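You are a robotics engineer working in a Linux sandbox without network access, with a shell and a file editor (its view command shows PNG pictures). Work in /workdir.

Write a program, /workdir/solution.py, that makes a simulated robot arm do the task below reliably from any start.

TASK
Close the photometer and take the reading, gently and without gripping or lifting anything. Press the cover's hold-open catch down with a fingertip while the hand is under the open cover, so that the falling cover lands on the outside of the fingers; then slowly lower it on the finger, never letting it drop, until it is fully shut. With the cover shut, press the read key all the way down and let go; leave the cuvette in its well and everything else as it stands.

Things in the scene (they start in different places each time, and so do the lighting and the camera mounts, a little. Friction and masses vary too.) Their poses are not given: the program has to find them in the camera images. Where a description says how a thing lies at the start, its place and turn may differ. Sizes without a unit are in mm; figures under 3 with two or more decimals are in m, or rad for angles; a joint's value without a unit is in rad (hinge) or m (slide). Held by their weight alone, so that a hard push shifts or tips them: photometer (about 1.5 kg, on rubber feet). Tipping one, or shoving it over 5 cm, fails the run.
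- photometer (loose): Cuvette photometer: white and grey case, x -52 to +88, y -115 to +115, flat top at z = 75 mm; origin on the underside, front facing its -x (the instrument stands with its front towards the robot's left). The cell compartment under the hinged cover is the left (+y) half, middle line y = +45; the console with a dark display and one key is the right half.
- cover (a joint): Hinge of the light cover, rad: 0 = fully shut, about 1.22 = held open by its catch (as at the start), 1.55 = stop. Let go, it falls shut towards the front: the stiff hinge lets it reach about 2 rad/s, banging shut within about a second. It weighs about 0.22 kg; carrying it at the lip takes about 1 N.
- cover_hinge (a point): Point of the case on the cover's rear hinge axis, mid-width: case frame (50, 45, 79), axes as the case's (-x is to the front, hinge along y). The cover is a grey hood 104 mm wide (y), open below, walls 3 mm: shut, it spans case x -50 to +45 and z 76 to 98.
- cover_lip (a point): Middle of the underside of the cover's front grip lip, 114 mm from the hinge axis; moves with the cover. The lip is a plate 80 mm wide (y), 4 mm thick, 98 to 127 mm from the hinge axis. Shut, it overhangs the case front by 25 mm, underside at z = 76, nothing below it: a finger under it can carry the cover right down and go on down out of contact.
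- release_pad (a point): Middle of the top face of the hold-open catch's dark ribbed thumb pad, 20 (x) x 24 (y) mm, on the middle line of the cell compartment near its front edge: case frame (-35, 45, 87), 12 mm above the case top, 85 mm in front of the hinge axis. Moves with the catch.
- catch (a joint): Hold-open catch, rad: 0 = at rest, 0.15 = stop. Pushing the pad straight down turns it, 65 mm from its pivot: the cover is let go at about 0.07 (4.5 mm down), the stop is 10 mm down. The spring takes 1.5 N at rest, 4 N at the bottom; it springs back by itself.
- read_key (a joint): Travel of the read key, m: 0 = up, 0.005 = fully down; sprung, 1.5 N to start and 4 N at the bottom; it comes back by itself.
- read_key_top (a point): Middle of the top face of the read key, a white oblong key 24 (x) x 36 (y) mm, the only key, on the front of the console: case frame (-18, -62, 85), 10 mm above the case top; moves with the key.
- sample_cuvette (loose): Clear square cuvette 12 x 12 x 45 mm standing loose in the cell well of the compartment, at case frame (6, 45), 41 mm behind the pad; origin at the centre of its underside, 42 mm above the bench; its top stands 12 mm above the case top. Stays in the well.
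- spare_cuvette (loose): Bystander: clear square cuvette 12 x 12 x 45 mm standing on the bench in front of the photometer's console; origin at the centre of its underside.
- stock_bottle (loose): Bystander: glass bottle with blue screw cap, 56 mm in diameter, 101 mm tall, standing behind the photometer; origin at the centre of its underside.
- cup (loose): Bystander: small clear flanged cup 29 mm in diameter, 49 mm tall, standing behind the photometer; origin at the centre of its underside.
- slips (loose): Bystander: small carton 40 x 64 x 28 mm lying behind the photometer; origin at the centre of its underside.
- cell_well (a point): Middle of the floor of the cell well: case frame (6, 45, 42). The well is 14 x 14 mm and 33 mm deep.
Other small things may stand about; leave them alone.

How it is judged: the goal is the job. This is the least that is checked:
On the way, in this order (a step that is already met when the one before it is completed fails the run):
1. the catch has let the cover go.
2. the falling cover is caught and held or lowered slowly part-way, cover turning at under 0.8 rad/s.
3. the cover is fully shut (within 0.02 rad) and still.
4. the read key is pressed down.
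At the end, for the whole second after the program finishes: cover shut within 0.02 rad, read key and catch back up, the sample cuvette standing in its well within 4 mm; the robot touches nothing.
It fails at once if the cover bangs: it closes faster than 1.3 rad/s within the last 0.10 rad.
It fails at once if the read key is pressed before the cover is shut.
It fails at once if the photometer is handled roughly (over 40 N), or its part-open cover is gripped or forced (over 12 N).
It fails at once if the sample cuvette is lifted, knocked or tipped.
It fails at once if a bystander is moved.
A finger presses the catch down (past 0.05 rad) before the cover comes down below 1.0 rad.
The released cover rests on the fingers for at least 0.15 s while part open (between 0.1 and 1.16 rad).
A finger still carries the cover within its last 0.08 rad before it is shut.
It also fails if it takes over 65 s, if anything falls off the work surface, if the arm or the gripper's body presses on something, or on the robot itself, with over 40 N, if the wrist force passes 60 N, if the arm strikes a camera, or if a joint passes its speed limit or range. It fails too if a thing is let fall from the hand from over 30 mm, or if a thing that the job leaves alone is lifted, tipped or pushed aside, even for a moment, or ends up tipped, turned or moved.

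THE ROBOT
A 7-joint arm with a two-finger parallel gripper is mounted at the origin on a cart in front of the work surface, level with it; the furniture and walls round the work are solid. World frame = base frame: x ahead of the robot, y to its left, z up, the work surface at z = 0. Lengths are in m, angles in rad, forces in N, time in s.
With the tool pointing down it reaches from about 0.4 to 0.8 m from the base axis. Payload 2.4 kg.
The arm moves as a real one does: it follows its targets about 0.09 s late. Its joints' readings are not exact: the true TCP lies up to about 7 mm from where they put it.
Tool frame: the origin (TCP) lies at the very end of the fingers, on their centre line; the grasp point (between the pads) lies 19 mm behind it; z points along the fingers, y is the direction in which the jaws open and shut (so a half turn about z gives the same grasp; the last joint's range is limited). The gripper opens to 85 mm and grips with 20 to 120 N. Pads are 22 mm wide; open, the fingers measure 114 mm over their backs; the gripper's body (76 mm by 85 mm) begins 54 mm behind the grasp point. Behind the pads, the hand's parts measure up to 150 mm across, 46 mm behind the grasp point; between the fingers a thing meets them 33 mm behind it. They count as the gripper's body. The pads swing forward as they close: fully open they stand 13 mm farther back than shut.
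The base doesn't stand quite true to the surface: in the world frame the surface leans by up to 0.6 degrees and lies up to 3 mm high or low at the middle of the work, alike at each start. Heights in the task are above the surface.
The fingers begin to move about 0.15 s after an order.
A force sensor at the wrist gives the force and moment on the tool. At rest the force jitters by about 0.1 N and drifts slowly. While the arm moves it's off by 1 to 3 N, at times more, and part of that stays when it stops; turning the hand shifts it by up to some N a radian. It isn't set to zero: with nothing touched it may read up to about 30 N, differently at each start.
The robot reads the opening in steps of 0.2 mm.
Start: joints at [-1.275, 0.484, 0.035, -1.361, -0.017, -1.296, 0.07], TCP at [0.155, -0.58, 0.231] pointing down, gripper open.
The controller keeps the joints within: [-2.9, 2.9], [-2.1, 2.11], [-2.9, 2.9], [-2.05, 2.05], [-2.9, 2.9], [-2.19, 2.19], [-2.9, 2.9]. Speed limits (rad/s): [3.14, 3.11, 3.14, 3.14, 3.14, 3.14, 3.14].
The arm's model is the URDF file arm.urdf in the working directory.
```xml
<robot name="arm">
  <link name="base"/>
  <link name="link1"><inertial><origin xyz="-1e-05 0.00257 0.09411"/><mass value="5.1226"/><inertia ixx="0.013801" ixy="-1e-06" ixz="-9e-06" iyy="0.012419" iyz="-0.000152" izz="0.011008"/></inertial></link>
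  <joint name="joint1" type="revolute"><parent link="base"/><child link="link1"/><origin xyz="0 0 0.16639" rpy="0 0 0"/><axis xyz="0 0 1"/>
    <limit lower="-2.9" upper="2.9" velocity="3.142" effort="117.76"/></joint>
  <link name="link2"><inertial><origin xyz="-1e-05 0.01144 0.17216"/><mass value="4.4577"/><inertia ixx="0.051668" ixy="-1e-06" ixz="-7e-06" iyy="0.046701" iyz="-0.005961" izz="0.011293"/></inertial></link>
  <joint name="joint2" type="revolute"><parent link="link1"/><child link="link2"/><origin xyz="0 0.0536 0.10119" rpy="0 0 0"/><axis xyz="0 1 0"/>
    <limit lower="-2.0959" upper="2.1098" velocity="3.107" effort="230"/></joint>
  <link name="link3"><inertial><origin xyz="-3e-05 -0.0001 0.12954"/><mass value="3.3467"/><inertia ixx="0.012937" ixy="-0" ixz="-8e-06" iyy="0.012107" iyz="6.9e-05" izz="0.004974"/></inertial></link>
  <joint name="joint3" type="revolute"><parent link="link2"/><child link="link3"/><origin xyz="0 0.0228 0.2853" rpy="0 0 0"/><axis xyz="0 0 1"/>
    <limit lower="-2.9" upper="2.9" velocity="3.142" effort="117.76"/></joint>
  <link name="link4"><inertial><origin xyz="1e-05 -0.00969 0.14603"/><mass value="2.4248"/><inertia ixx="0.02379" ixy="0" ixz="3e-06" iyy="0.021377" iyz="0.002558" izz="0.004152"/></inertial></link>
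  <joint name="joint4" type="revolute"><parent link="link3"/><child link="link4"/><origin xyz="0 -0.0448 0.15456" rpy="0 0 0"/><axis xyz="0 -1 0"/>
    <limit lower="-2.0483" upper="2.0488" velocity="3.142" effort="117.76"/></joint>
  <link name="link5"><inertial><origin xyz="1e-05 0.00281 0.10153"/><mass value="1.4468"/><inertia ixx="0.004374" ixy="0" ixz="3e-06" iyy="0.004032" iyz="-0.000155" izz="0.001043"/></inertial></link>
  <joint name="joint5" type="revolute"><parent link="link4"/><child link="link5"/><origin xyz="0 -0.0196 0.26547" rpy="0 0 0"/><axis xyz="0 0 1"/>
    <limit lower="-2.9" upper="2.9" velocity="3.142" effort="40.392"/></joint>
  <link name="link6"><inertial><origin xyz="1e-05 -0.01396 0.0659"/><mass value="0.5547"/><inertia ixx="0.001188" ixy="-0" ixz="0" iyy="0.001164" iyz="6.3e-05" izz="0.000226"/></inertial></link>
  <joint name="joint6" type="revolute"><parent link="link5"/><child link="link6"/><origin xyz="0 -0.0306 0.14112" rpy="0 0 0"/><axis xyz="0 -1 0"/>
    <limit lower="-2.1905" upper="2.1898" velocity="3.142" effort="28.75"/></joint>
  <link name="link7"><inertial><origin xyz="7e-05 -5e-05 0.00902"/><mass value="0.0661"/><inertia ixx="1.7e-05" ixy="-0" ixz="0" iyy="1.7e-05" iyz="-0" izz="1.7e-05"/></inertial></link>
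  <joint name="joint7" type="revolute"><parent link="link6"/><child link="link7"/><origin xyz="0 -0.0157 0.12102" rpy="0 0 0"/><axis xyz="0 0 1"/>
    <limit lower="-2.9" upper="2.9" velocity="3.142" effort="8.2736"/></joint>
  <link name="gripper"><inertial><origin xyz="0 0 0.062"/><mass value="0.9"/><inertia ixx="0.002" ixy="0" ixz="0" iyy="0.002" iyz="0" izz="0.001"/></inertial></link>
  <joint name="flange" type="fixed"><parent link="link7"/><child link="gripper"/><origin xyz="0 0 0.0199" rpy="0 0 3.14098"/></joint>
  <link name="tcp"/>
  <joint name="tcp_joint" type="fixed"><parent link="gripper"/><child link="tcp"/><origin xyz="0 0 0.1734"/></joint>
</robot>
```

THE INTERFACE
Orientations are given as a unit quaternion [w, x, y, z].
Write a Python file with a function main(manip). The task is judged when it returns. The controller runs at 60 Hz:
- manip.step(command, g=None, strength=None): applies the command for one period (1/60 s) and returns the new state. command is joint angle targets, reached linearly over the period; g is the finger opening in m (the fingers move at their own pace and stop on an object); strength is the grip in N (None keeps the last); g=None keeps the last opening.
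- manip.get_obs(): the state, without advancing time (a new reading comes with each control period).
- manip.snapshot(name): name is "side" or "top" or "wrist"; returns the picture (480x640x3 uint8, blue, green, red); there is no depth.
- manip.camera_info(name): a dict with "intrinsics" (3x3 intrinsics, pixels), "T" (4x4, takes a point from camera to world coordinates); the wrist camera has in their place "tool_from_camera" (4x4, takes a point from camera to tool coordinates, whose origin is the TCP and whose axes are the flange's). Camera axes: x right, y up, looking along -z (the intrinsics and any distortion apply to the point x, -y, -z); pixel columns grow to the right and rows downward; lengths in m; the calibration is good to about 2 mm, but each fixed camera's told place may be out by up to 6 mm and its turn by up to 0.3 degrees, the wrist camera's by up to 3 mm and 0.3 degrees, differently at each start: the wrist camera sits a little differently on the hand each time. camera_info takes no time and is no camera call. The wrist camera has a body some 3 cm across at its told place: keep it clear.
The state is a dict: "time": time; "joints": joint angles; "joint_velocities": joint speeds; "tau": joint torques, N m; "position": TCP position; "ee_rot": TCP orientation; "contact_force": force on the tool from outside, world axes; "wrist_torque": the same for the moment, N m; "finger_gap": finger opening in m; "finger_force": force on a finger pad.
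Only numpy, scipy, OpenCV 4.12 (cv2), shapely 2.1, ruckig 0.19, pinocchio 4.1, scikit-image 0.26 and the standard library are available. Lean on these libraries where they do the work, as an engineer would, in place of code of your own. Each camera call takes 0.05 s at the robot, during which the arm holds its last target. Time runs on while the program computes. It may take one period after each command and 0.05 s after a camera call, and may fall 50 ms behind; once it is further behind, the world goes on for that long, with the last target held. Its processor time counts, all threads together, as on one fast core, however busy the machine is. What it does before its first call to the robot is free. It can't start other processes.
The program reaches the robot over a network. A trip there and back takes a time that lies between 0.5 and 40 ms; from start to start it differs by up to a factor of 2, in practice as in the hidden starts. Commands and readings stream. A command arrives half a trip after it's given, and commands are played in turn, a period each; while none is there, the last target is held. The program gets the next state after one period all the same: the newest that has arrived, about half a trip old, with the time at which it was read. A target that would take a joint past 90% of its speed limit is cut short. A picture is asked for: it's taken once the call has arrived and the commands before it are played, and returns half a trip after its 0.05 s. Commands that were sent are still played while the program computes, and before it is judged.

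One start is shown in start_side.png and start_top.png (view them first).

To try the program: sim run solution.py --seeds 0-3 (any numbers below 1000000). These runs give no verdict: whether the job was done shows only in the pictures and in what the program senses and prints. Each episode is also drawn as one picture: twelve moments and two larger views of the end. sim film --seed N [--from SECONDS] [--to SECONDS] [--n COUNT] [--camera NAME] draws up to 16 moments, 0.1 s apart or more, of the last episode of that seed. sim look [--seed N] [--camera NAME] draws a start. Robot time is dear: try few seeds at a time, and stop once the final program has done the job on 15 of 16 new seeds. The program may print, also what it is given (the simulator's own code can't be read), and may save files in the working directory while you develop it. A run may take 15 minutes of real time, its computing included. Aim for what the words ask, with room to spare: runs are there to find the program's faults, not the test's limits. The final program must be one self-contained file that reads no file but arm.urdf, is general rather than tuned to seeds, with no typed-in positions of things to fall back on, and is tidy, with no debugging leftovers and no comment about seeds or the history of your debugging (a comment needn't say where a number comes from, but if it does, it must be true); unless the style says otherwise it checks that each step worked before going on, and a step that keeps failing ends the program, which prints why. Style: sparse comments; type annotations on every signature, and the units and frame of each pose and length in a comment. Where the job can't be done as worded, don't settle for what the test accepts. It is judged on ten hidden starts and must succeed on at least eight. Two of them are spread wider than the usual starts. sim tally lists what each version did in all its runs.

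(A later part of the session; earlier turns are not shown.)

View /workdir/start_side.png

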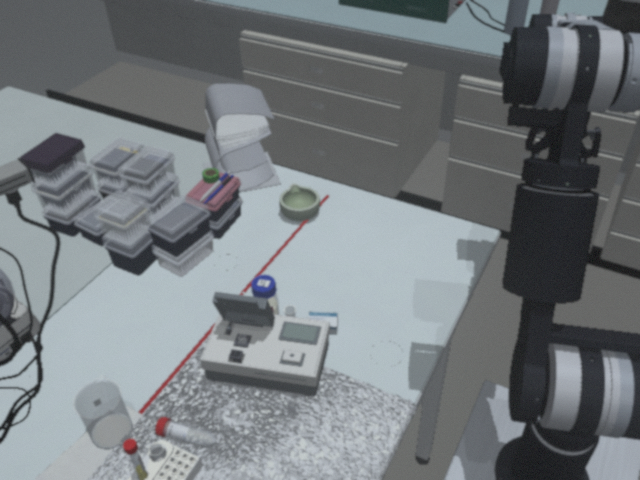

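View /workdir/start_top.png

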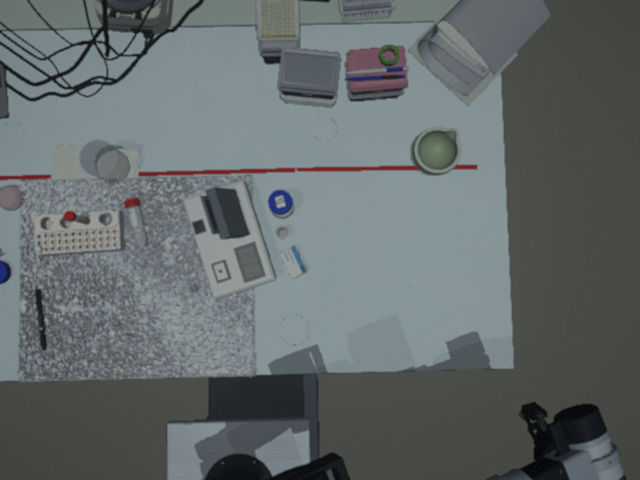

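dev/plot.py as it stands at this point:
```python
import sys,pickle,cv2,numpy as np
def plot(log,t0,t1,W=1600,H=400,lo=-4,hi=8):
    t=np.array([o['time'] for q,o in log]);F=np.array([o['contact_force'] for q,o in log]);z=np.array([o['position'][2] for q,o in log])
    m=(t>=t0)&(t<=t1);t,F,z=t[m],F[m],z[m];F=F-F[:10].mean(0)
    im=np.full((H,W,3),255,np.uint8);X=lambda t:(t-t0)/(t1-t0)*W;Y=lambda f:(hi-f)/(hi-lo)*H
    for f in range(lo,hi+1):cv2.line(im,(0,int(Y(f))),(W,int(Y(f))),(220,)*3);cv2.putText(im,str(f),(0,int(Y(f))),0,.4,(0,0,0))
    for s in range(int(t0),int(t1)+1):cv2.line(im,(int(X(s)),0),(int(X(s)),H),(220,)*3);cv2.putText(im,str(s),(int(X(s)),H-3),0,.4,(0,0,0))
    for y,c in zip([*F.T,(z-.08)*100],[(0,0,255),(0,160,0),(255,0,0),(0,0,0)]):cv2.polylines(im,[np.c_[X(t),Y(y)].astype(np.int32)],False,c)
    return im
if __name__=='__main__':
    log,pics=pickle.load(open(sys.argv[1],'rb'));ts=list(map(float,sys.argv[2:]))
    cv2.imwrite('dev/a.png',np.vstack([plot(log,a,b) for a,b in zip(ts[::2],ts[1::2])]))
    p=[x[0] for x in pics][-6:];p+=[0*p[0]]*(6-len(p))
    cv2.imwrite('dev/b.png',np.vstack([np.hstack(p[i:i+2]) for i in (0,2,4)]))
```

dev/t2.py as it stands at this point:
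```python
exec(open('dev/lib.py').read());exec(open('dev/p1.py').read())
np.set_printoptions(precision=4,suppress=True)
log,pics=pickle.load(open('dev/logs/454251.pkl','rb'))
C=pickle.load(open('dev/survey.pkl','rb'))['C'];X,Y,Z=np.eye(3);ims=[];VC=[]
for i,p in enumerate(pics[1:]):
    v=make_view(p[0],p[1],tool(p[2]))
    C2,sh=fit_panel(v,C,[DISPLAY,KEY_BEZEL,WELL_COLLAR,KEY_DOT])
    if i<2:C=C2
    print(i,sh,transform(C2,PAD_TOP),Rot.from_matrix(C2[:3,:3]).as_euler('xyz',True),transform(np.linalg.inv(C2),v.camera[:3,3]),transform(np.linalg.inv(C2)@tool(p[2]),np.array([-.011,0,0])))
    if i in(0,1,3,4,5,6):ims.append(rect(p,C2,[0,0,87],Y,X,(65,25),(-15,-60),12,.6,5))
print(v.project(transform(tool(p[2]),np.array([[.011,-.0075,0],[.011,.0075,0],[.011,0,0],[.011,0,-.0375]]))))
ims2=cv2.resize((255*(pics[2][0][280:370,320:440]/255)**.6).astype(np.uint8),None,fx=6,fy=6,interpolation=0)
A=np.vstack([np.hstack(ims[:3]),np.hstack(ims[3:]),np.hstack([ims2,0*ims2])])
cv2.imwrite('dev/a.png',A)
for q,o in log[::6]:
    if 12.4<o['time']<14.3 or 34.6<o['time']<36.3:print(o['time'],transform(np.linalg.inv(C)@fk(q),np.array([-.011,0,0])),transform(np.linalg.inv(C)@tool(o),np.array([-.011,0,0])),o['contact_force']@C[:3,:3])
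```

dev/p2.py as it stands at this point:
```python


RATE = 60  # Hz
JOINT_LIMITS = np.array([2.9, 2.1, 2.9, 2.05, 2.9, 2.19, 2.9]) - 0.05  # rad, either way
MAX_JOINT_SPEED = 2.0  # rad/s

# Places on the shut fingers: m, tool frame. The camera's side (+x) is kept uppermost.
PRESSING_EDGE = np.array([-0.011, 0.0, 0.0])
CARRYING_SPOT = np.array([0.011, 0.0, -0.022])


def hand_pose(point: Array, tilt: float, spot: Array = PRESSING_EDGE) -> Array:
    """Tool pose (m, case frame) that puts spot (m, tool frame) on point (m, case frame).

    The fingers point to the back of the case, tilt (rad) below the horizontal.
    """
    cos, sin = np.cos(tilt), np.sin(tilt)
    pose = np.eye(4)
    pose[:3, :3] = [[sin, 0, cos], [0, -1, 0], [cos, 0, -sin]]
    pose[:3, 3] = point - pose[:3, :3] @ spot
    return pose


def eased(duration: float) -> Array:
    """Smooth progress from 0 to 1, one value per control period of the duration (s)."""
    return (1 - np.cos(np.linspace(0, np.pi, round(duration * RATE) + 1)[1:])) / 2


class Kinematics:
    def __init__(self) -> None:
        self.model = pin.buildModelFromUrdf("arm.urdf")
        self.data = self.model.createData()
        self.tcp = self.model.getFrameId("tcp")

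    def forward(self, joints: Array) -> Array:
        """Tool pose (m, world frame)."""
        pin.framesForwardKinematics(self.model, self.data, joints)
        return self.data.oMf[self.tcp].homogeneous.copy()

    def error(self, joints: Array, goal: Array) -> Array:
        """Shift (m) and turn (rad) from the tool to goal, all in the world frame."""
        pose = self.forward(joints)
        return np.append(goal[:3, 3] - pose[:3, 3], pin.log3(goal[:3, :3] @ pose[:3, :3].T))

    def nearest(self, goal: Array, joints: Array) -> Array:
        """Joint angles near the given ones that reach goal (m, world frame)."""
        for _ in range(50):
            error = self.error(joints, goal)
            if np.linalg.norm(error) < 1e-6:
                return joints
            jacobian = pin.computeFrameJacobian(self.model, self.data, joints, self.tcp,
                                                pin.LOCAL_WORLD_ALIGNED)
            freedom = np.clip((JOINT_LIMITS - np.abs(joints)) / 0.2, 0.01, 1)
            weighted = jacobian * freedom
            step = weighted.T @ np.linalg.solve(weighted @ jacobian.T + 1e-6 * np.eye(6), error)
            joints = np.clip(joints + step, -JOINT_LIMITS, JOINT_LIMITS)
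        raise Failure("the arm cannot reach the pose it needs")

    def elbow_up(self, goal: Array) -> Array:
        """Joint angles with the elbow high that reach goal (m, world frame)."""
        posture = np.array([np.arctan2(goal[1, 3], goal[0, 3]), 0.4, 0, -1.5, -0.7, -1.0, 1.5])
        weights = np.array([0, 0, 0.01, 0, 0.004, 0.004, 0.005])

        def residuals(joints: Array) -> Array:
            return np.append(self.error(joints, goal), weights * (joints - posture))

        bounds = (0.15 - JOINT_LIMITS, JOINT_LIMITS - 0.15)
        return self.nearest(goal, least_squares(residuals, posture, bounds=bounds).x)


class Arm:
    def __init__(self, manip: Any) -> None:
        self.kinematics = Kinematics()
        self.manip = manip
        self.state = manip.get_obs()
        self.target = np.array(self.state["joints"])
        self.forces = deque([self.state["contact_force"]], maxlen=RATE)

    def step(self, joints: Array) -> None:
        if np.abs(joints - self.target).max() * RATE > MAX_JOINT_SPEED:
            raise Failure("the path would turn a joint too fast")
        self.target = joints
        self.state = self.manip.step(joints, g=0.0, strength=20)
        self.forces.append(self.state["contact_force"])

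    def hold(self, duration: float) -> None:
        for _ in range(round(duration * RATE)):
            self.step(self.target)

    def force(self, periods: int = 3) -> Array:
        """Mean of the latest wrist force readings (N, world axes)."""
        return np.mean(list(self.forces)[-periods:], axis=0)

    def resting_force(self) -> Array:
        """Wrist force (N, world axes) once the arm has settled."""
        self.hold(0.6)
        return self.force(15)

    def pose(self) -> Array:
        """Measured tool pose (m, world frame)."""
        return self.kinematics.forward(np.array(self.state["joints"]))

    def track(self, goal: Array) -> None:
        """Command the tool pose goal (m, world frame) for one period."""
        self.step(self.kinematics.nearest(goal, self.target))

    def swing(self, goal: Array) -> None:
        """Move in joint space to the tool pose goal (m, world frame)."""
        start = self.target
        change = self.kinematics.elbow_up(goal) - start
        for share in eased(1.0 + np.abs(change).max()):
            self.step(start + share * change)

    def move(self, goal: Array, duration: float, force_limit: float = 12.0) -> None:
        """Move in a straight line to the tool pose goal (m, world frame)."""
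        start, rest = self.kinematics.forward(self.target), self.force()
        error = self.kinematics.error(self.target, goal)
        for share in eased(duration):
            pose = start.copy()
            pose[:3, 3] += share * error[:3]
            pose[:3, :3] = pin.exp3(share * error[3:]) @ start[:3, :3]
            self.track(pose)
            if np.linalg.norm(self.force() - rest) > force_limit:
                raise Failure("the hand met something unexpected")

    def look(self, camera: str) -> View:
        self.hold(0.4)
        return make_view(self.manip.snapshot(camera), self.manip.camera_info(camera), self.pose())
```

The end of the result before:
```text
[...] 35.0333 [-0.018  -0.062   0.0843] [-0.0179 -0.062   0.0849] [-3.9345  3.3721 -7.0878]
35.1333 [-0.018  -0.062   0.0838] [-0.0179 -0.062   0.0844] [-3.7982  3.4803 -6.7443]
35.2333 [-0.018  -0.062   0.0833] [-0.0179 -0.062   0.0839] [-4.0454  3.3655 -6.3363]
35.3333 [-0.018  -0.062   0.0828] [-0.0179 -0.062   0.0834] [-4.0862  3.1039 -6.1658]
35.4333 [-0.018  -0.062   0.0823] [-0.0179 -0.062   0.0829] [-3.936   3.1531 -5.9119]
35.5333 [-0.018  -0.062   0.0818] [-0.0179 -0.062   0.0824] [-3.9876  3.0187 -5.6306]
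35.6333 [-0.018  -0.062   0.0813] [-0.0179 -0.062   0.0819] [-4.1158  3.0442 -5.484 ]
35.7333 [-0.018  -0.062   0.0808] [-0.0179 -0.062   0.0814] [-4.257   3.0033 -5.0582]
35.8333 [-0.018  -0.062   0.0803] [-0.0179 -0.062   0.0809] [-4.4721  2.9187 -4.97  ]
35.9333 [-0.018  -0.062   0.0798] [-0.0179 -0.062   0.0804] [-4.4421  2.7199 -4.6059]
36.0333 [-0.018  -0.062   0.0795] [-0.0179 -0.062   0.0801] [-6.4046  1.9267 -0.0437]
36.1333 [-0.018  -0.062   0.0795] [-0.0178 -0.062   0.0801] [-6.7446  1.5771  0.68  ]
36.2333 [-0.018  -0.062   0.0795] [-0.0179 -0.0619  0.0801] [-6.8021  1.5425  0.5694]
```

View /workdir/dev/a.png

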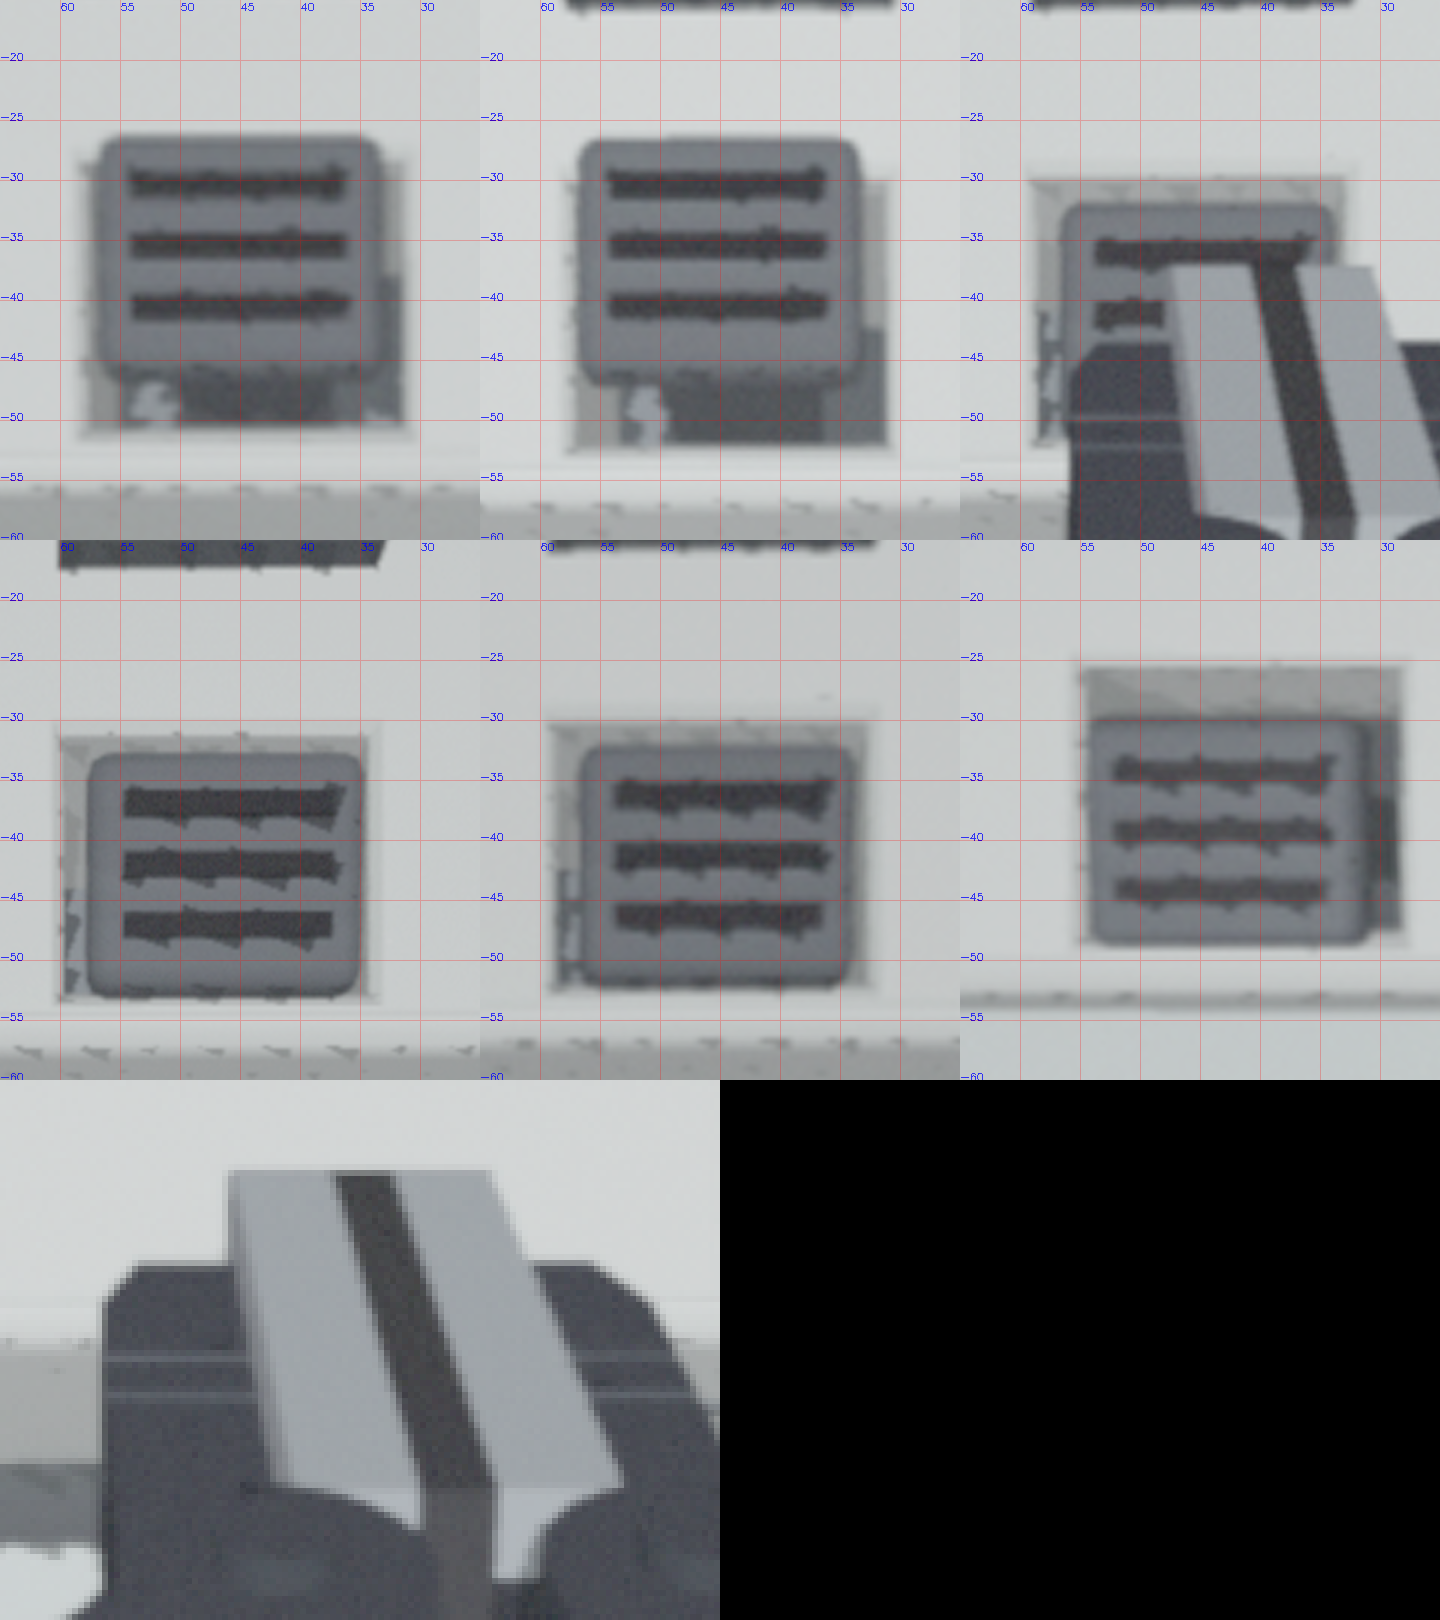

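```bash
cd /workdir; cat >> dev/p1.py <<'E'


def cover_angle(view: View, case: Array, angles: Array) -> float:
    """Of the hinge angles (rad), the one that fits best; case is a pose (m, world frame)."""
    def contrast(angle: float) -> float:
        points, normals = outline(view, case, transform(cover_pose(angle), HOOD))
        pixels = view.project(transform(case, points))
        rises = view.sample(pixels + 2 * normals) - view.sample(pixels - 2 * normals)
        return float(np.nansum(np.tanh(2 * rises)))

    return float(max(angles, key=contrast))
E
cat > dev/t2.py <<'E'
exec(open('dev/lib.py').read());exec(open('dev/p1.py').read())
log,pics=pickle.load(open('dev/logs/454251.pkl','rb'))
C=pickle.load(open('dev/survey.pkl','rb'))['C'];X,Y,Z=np.eye(3);ims=[];im2=[]
for i,p in enumerate(pics[1:]):
    v=make_view(p[0],p[1],tool(p[2]))
    C2,sh=fit_panel(v,C,[DISPLAY,KEY_BEZEL,WELL_COLLAR,KEY_DOT])
    if i<2:C=C2
    print(i,cover_angle(v,C2,np.arange(0,1.4,.004)))
    if i in(1,2,3,6):ims.append(rect(p,C2,[0,0,75],Y,X,(100,65),(65,10),11,.5,50))
cv2.imwrite('dev/a.png',np.hstack(ims))
E
python3 dev/t2.py
```

View /workdir/dev/a.png

```text
0 1.212
1 1.224
2 1.18
3 1.18
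4 0.024
5 1.1480000000000001
6 1.16
7 1.156
```

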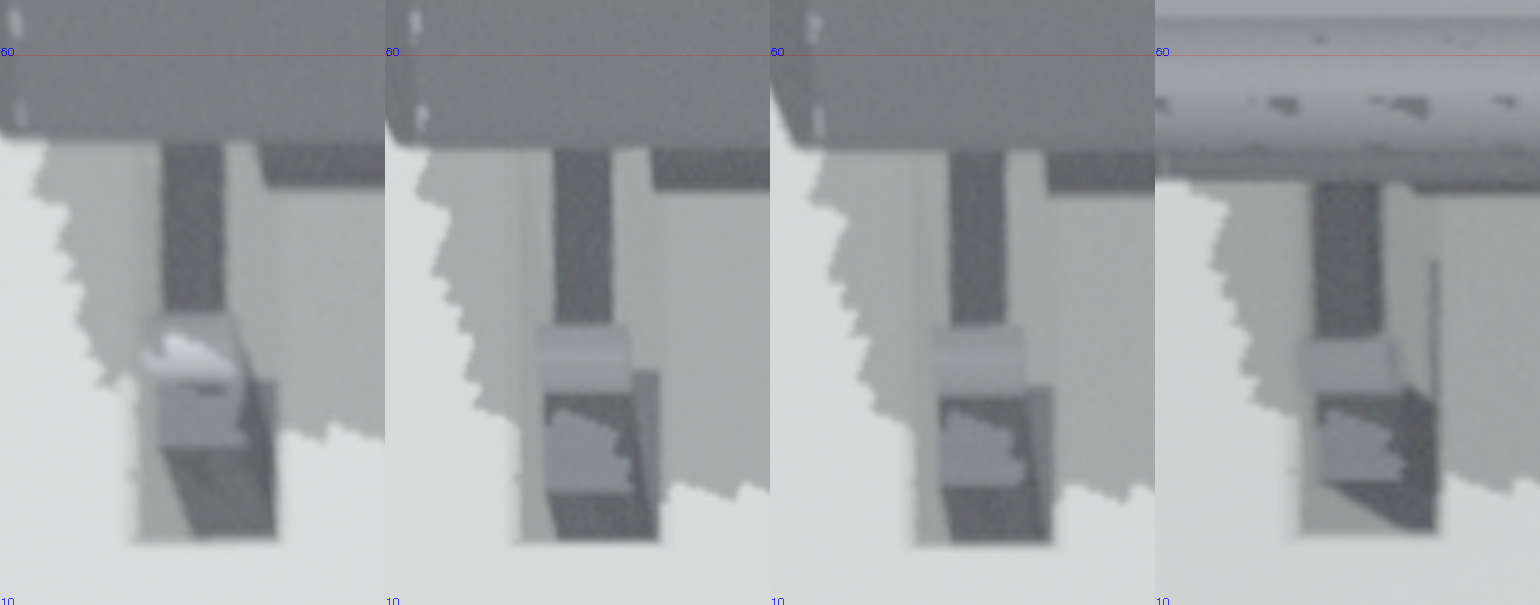

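```bash
cd /workdir; python3 - <<'E'
s=open('dev/p2.py').read()
a=s.index('# Places on the shut');b=s.index('def eased')
s=s[:a]+'''SHOULDER = np.array([0.0, 0.0, 0.268])  # m, world frame
WRIST = np.array([0.0, 0.0, -0.314])  # m, tool frame
EASY_REACH = (0.50, 0.78)  # m, from shoulder to wrist

# Places on the shut fingers: m, tool frame. The camera's side (+x) is kept uppermost.
TIP_UPPER_EDGE = np.array([0.011, 0.0, 0.0])
TIP_LOWER_EDGE = np.array([-0.011, 0.0, 0.0])
TIP_HALF_WIDTH = 0.007
CARRYING_SPOT = np.array([0.011, 0.0, -0.021])


def hand_pose(point: Array, tilt: float, lean: float, spot: Optional[Array] = None) -> Array:
    """Tool pose (m, case frame) that puts spot (m, tool frame) on point (m, case frame).

    The fingers' upper side slopes down towards the back of the case by tilt (rad), and in that
    plane the hand leans to the case's +y by lean (rad). The default spot is the tip's lowest part.
    """
    if spot is None:
        spot = TIP_LOWER_EDGE - [0, TIP_HALF_WIDTH * np.clip(lean / 0.4, -1, 1), 0]
    cos, sin = np.cos(tilt), np.sin(tilt)
    pose = make_pose((0, 0, 0), (-lean, 0, 0))
    pose[:3, :3] = np.array([[sin, 0, cos], [0, -1, 0], [cos, 0, -sin]]) @ pose[:3, :3]
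    pose[:3, 3] = point - pose[:3, :3] @ spot
    return pose


'''+s[b:]
s=s.replace("# rad/s\n\nSH","# rad/s\nSH")
s=s.replace('''maxlen=RATE)
''','''maxlen=RATE)
        self.camera_shift = np.zeros(3)  # correction to the wrist camera's place: m, tool frame
''').replace('''        return make_view(self.manip.snapshot(camera), self.manip.camera_info(camera), self.pose())
''','''        mount = self.pose() @ make_pose(self.camera_shift)
        return make_view(self.manip.snapshot(camera), self.manip.camera_info(camera), mount)
''')
open('dev/p2.py','w').write(s)
E
cat >> dev/p1.py <<'E'


def find_seam_end(view: View, end: Array, root: Array) -> tuple[Array, float]:
    """Pixel where the dark seam between the shut pads ends, and how well it matches.

    end and root are where the seam's end and a point further up it are expected (m, world frame).
    """
    half, reach = 12, 24  # px
    expected = view.project(end)
    run = view.project(root) - expected
    column, row = np.meshgrid(*2 * [np.arange(-half, half + 1)])
    seam = np.clip(5 - np.abs(column - row * run[0] / run[1]), 0, 1) * np.clip(row + 0.5, 0, 1)
    window = np.dstack(np.meshgrid(*2 * [np.arange(-half - reach, half + reach + 1)]))
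    scores = cv2.matchTemplate(view.sample(expected + window), -seam.astype(np.float32),
                               cv2.TM_CCOEFF_NORMED)
    _, score, _, place = cv2.minMaxLoc(scores)
    return expected + place - reach, score
E
cat > dev/p3.py <<'E'


# Slopes of the fingers: rad below the horizontal.
CATCH_TILT = np.radians(45)
SHUT_TILT = np.radians(55)
KEY_TILT = np.radians(80)

# Stations of the fingertip: (point in m, case frame; tilt in rad).
Station = tuple[Array, float]
OVERHEAD = (np.array([-0.090, 0.010, 0.300]), np.radians(55))
FAR_LOOK = (np.array([-0.090, 0.010, 0.180]), np.radians(55))
NEAR_LOOK = (np.array([-0.075, 0.010, 0.130]), CATCH_TILT)
CLEAR_OF_LIP = (np.array([-0.108, 0.045, 0.042]), SHUT_TILT)
ABOVE_LIP = (np.array([-0.108, 0.045, 0.120]), SHUT_TILT)
KEY_LOOK = (np.array([-0.085, 0.000, 0.170]), np.radians(65))

OPEN_MARKS = (DISPLAY, KEY_BEZEL, KEY_DOT, WELL_COLLAR)
CATCHING_ANGLE = 0.50  # rad, of the cover


def choose_lean(case: Array, stations: Sequence[Station], limit: float) -> float:
    """Least lean (rad) that keeps the stations in easy reach; case: pose in m, world frame."""
    def cost(lean: float) -> float:
        wrists = [transform(case @ hand_pose(*station, lean), WRIST) for station in stations]
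        reach = np.linalg.norm(wrists - SHOULDER, axis=1)
        return max(0, EASY_REACH[0] - reach.min(), reach.max() - EASY_REACH[1]) + 0.01 * abs(lean)

    return float(min(np.linspace(-limit, limit, 25), key=cost))


def refine_case(view: View, guess: Array, shapes: Sequence[Array]) -> Array:
    """Checked pose of the case, from a guess of it (both m, world frame)."""
    case, share = fit_panel(view, guess, shapes)
    print('fit',round(share,2),(transform(case,PAD_TOP)-transform(guess,PAD_TOP)).round(4))  #DBG
    if share < 0.5:
        raise Failure(f"only {share:.0%} of the photometer's outlines match the wrist picture")
    return case


def calibrate_wrist_camera(arm: Arm) -> None:
    """Shift the camera's assumed place until the fingertips appear where they are."""
    view, tool = arm.look("wrist"), arm.pose()
    end = transform(tool, TIP_UPPER_EDGE)
    pixel, score = find_seam_end(view, end, transform(tool, CARRYING_SPOT))
    if score < 0.6:
        raise Failure("the shut fingertips are not visible in the wrist picture")
    ray = view.camera[:3, :3] @ np.linalg.solve(view.intrinsics, np.append(pixel, 1))
    sight = end - view.camera[:3, 3]
    arm.camera_shift += (sight - ray * (sight @ ray) / (ray @ ray)) @ tool[:3, :3]
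    print('seam',pixel.round(1),round(score,2),arm.camera_shift.round(4))  #DBG


def find_photometer(arm: Arm) -> tuple[Array, float]:
    """Bring the hand before the open cover; return the case (m, world frame) and the lean (rad)."""
    workspace = np.array([0.6, 0.0, 0.0])  # middle of the arm's reach: m, world frame
    case, score = match_panel(arm.look("top"), workspace, 0.48, np.radians(np.arange(-170, -9, 4)))
    if score < 0.4:
        raise Failure("no photometer in the top picture")
    lean = choose_lean(case, [FAR_LOOK, NEAR_LOOK, (PAD_TOP, CATCH_TILT), CLEAR_OF_LIP], 0.6)
    print('top',round(score,2),case[:2,3].round(3),round(np.degrees(np.arctan2(case[1,0],case[0,0]))+90),'lean',round(lean,2))  #DBG
    arm.move(make_pose((0, 0, 0.12)) @ arm.pose(), 1.0)
    arm.swing(case @ hand_pose(*OVERHEAD, lean))
    if arm.state["finger_gap"] > 0.002:
        raise Failure("the fingers did not shut")
    arm.move(case @ hand_pose(*FAR_LOOK, lean), 1.4)

    view = arm.look("wrist")
    yaws = np.arctan2(case[1, 0], case[0, 0]) + np.radians(np.arange(-8, 9, 2))
    case = refine_case(view, match_panel(view, case[:3, 3], 0.035, yaws)[0], OPEN_MARKS)
    arm.move(case @ hand_pose(*NEAR_LOOK, lean), 1.4)
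    calibrate_wrist_camera(arm)
    return refine_case(arm.look("wrist"), case, OPEN_MARKS), lean
E
cat > dev/x.py <<'E'
def main(manip):
    arm=Arm(manip);case,lean=find_photometer(arm);t=CATCH_TILT
    arm.move(case@hand_pose(PAD_TOP+[0,0,.008],t,lean),1.5)
    f0=arm.resting_force()
    for z in np.arange(.008,-.016,-.005/60):
        arm.track(case@hand_pose(PAD_TOP+[0,0,z],t,lean))
        if (arm.force()-f0)[2]>1:break
    print(z,arm.state['time'])
    for d in np.arange(0,.013,.005/60):
        arm.track(case@hand_pose(PAD_TOP+[-.4*d,0,z-d],t,lean))
        if (arm.force()-f0)[2]>7:break
    print(d,arm.state['time']);arm.hold(2);arm.look('wrist')
    carry=lambda a:case@hand_pose(transform(cover_pose(a),LIP_EDGE),t+(.5-a)*.35,lean,CARRYING_SPOT)
    arm.move(carry(.5),2.5);arm.look('wrist');arm.hold(.5)
    for s in eased(5): arm.track(carry(.5-.56*s))
    arm.hold(1);arm.look('wrist')
    arm.move(case@hand_pose(*CLEAR_OF_LIP,lean),1)
    arm.move(case@hand_pose(*ABOVE_LIP,lean),1)
    arm.look('wrist')
    arm.move(case@hand_pose(*KEY_LOOK,lean),1.4);arm.look('wrist')
E
cat dev/p1.py dev/p2.py dev/p3.py dev/x.py dev/wrap.py > dev/trial.py; sim run dev/trial.py --seeds 0;python3 dev/plot.py dev/logs/454251.pkl 11.5 22 11.5 30
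```

View /workdir/dev/a.png

View /workdir/dev/b.png

```text
seed 0: stopped at 18.60 s: the program stopped with an error, or used up its computing time (18.6 s, 1.07 s of it while the program computed)
  peaks (forces smoothed over 0.04 s; joint_speed as a share of its limit): {'wrist_N': 12.45, 'joint_speed': 0.29}
  printed:
    Traceback (most recent call last):
      File "/workdir/dev/trial.py", line 455, in main
        try:_main(p)
            ~~~~~^^^
      File "/workdir/dev/trial.py", line 435, in main
        arm.move(carry(.5),2.5);arm.look('wrist');arm.hold(.5)
        ~~~~~~~~^^^^^^^^^^^^^^^
      File "/workdir/dev/trial.py", line 344, in move
        raise Failure("the hand met something unexpected")
    program.Failure: the hand met something unexpected
    dev/logs/454251.pkl
    top 0.9 [ 0.605 -0.215] 20 lean 0.0
    fit 0.94 [0.0009 0.0035 0.0027]
    seam [379.8 294.7] 0.9 [ 0.0034 -0.0015  0.0016]
    fit 0.87 [ 0.002  -0.0022  0.0013]
    -0.0032499999999999318 13.6333
    0.00975 15.6
seed 0 drawn, picture: /workdir/pics/film_5_0.png
1 run
```

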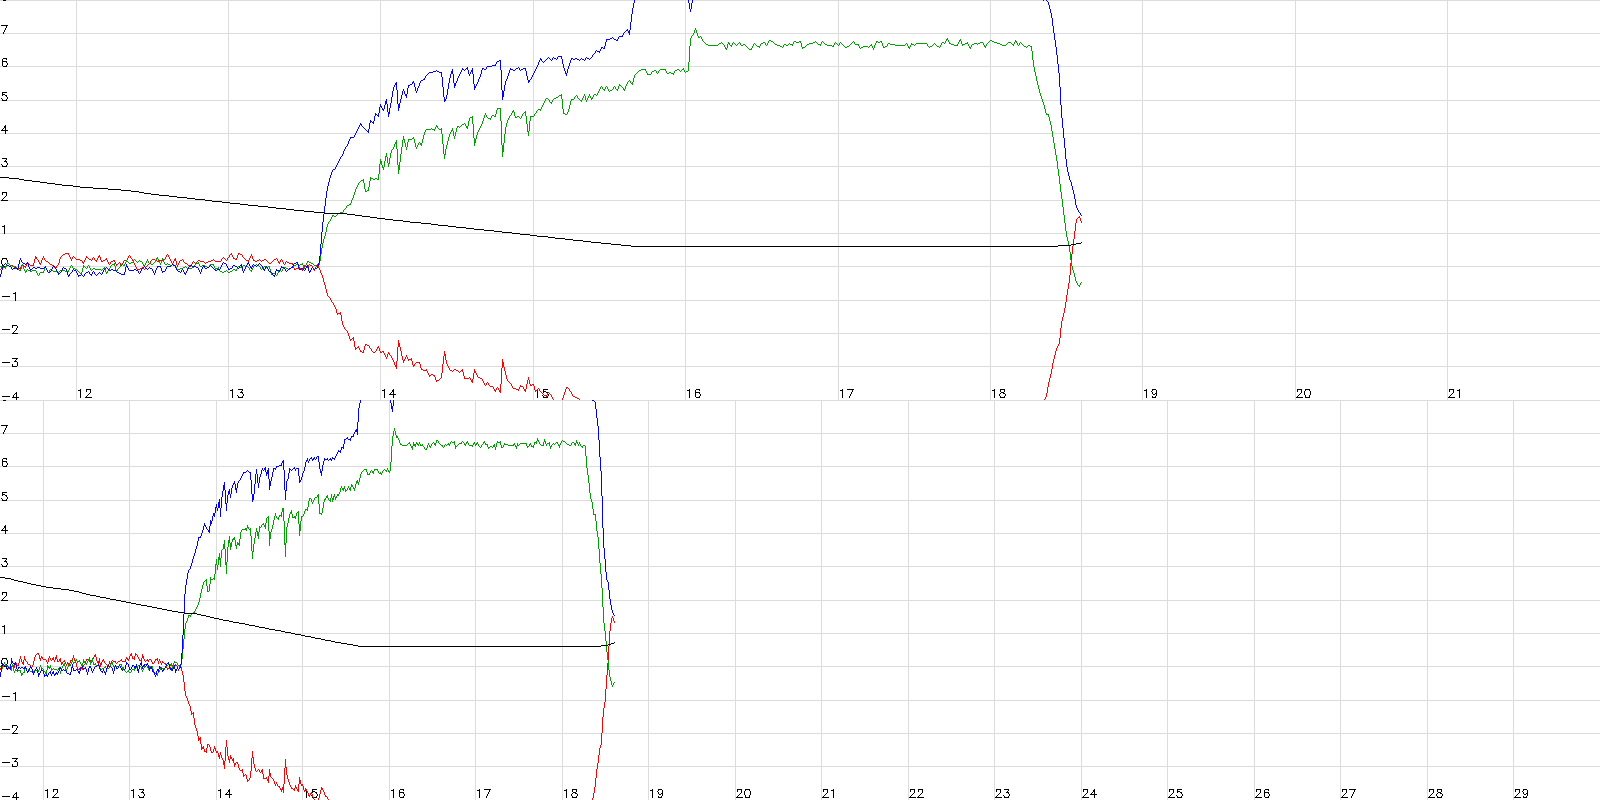

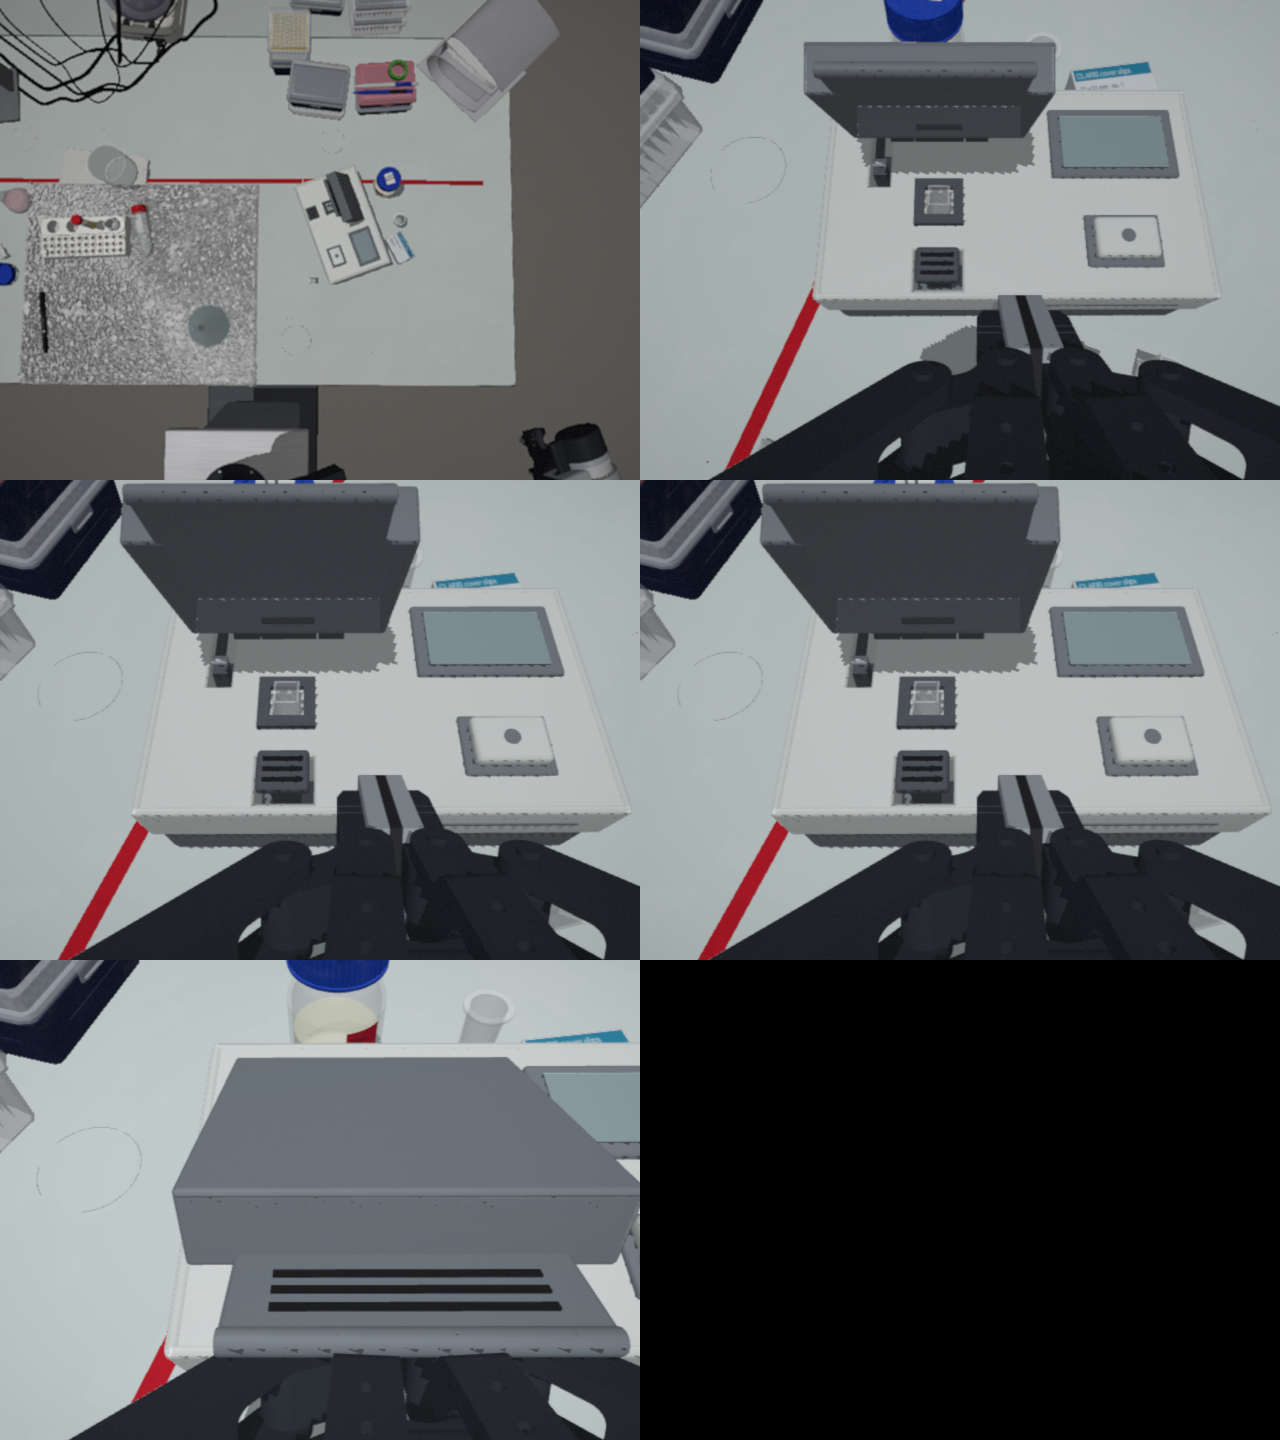

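```bash
cd /workdir; python3 - <<'E'
s=open('dev/x.py').read()
a=s.index("    for d in");b=s.index("    carry=")
s=s[:a]+'''    arm.hold(.3);print('stroke',arm.state['time'])
    arm.move(case@hand_pose(PAD_TOP+[-.006,0,z-.009],t,lean),.5,30);t0=arm.state['time'];V=[]
    for i in range(12):
        im=manip.snapshot('wrist');V.append((manip.get_obs()['time']-t0,im))
    arm.hold(.2)
    print([(round(tt,2),round(cover_angle(make_view(im,manip.camera_info('wrist'),arm.pose()@make_pose(arm.camera_shift)),case,np.arange(0.2,1.3,.02)),2)) for tt,im in V])
'''+s[b:].replace('carry(.5),2.5','carry(.5),2,30')
open('dev/x.py','w').write(s)
E
cat dev/p1.py dev/p2.py dev/p3.py dev/x.py dev/wrap.py > dev/trial.py; sim run dev/trial.py --seeds 0-1;python3 dev/plot.py dev/logs/454005.pkl 11.5 20 11.5 34
```

View /workdir/dev/a.png

View /workdir/dev/b.png

```text
seed 0: ran (31.28 s, 1.95 s of it while the program computed)
  peaks (forces smoothed over 0.04 s; joint_speed as a share of its limit): {'wrist_N': 5.37, 'joint_speed': 0.29}
  printed:
    dev/logs/454251.pkl
    top 0.9 [ 0.605 -0.215] 20 lean 0.0
    fit 0.94 [0.0009 0.0035 0.0027]
    seam [379.8 294.7] 0.9 [ 0.0034 -0.0015  0.0016]
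    fit 0.87 [ 0.002  -0.0022  0.0013]
    -0.0032499999999999318 13.6333
    stroke 13.9333
    [(0.07, 1.16), (0.12, 1.14), (0.18, 1.1), (0.23, 1.06), (0.29, 1.02), (0.35, 0.98), (0.41, 0.92), (0.47, 0.82), (0.53, 0.8), (0.58, 0.68), (0.64, 0.6), (0.7, 0.54)]
seed 1: ran (31.61 s, 2.03 s of it while the program computed)
  peaks (forces smoothed over 0.04 s; joint_speed as a share of its limit): {'wrist_N': 5.76, 'joint_speed': 0.32}
  printed:
    dev/logs/454005.pkl
    top 0.86 [0.65  0.045] 40 lean 0.0
    fit 0.87 [-0.0014  0.0021  0.0038]
    seam [369.8 293.7] 0.91 [0.0033 0.0016 0.0012]
    fit 0.79 [-0.0001 -0.0031  0.0023]
    -0.0029166666666666004 13.9083
    stroke 14.2083
    [(0.07, 1.18), (0.13, 1.16), (0.19, 1.12), (0.25, 1.08), (0.32, 1.06), (0.38, 1.0), (0.44, 0.96), (0.5, 0.9), (0.57, 0.8), (0.62, 0.74), (0.68, 0.68), (0.75, 0.6)]
seed 0 drawn, picture: /workdir/pics/film_7_0.png
seed 1 drawn, picture: /workdir/pics/film_7_1.png
2 run
```

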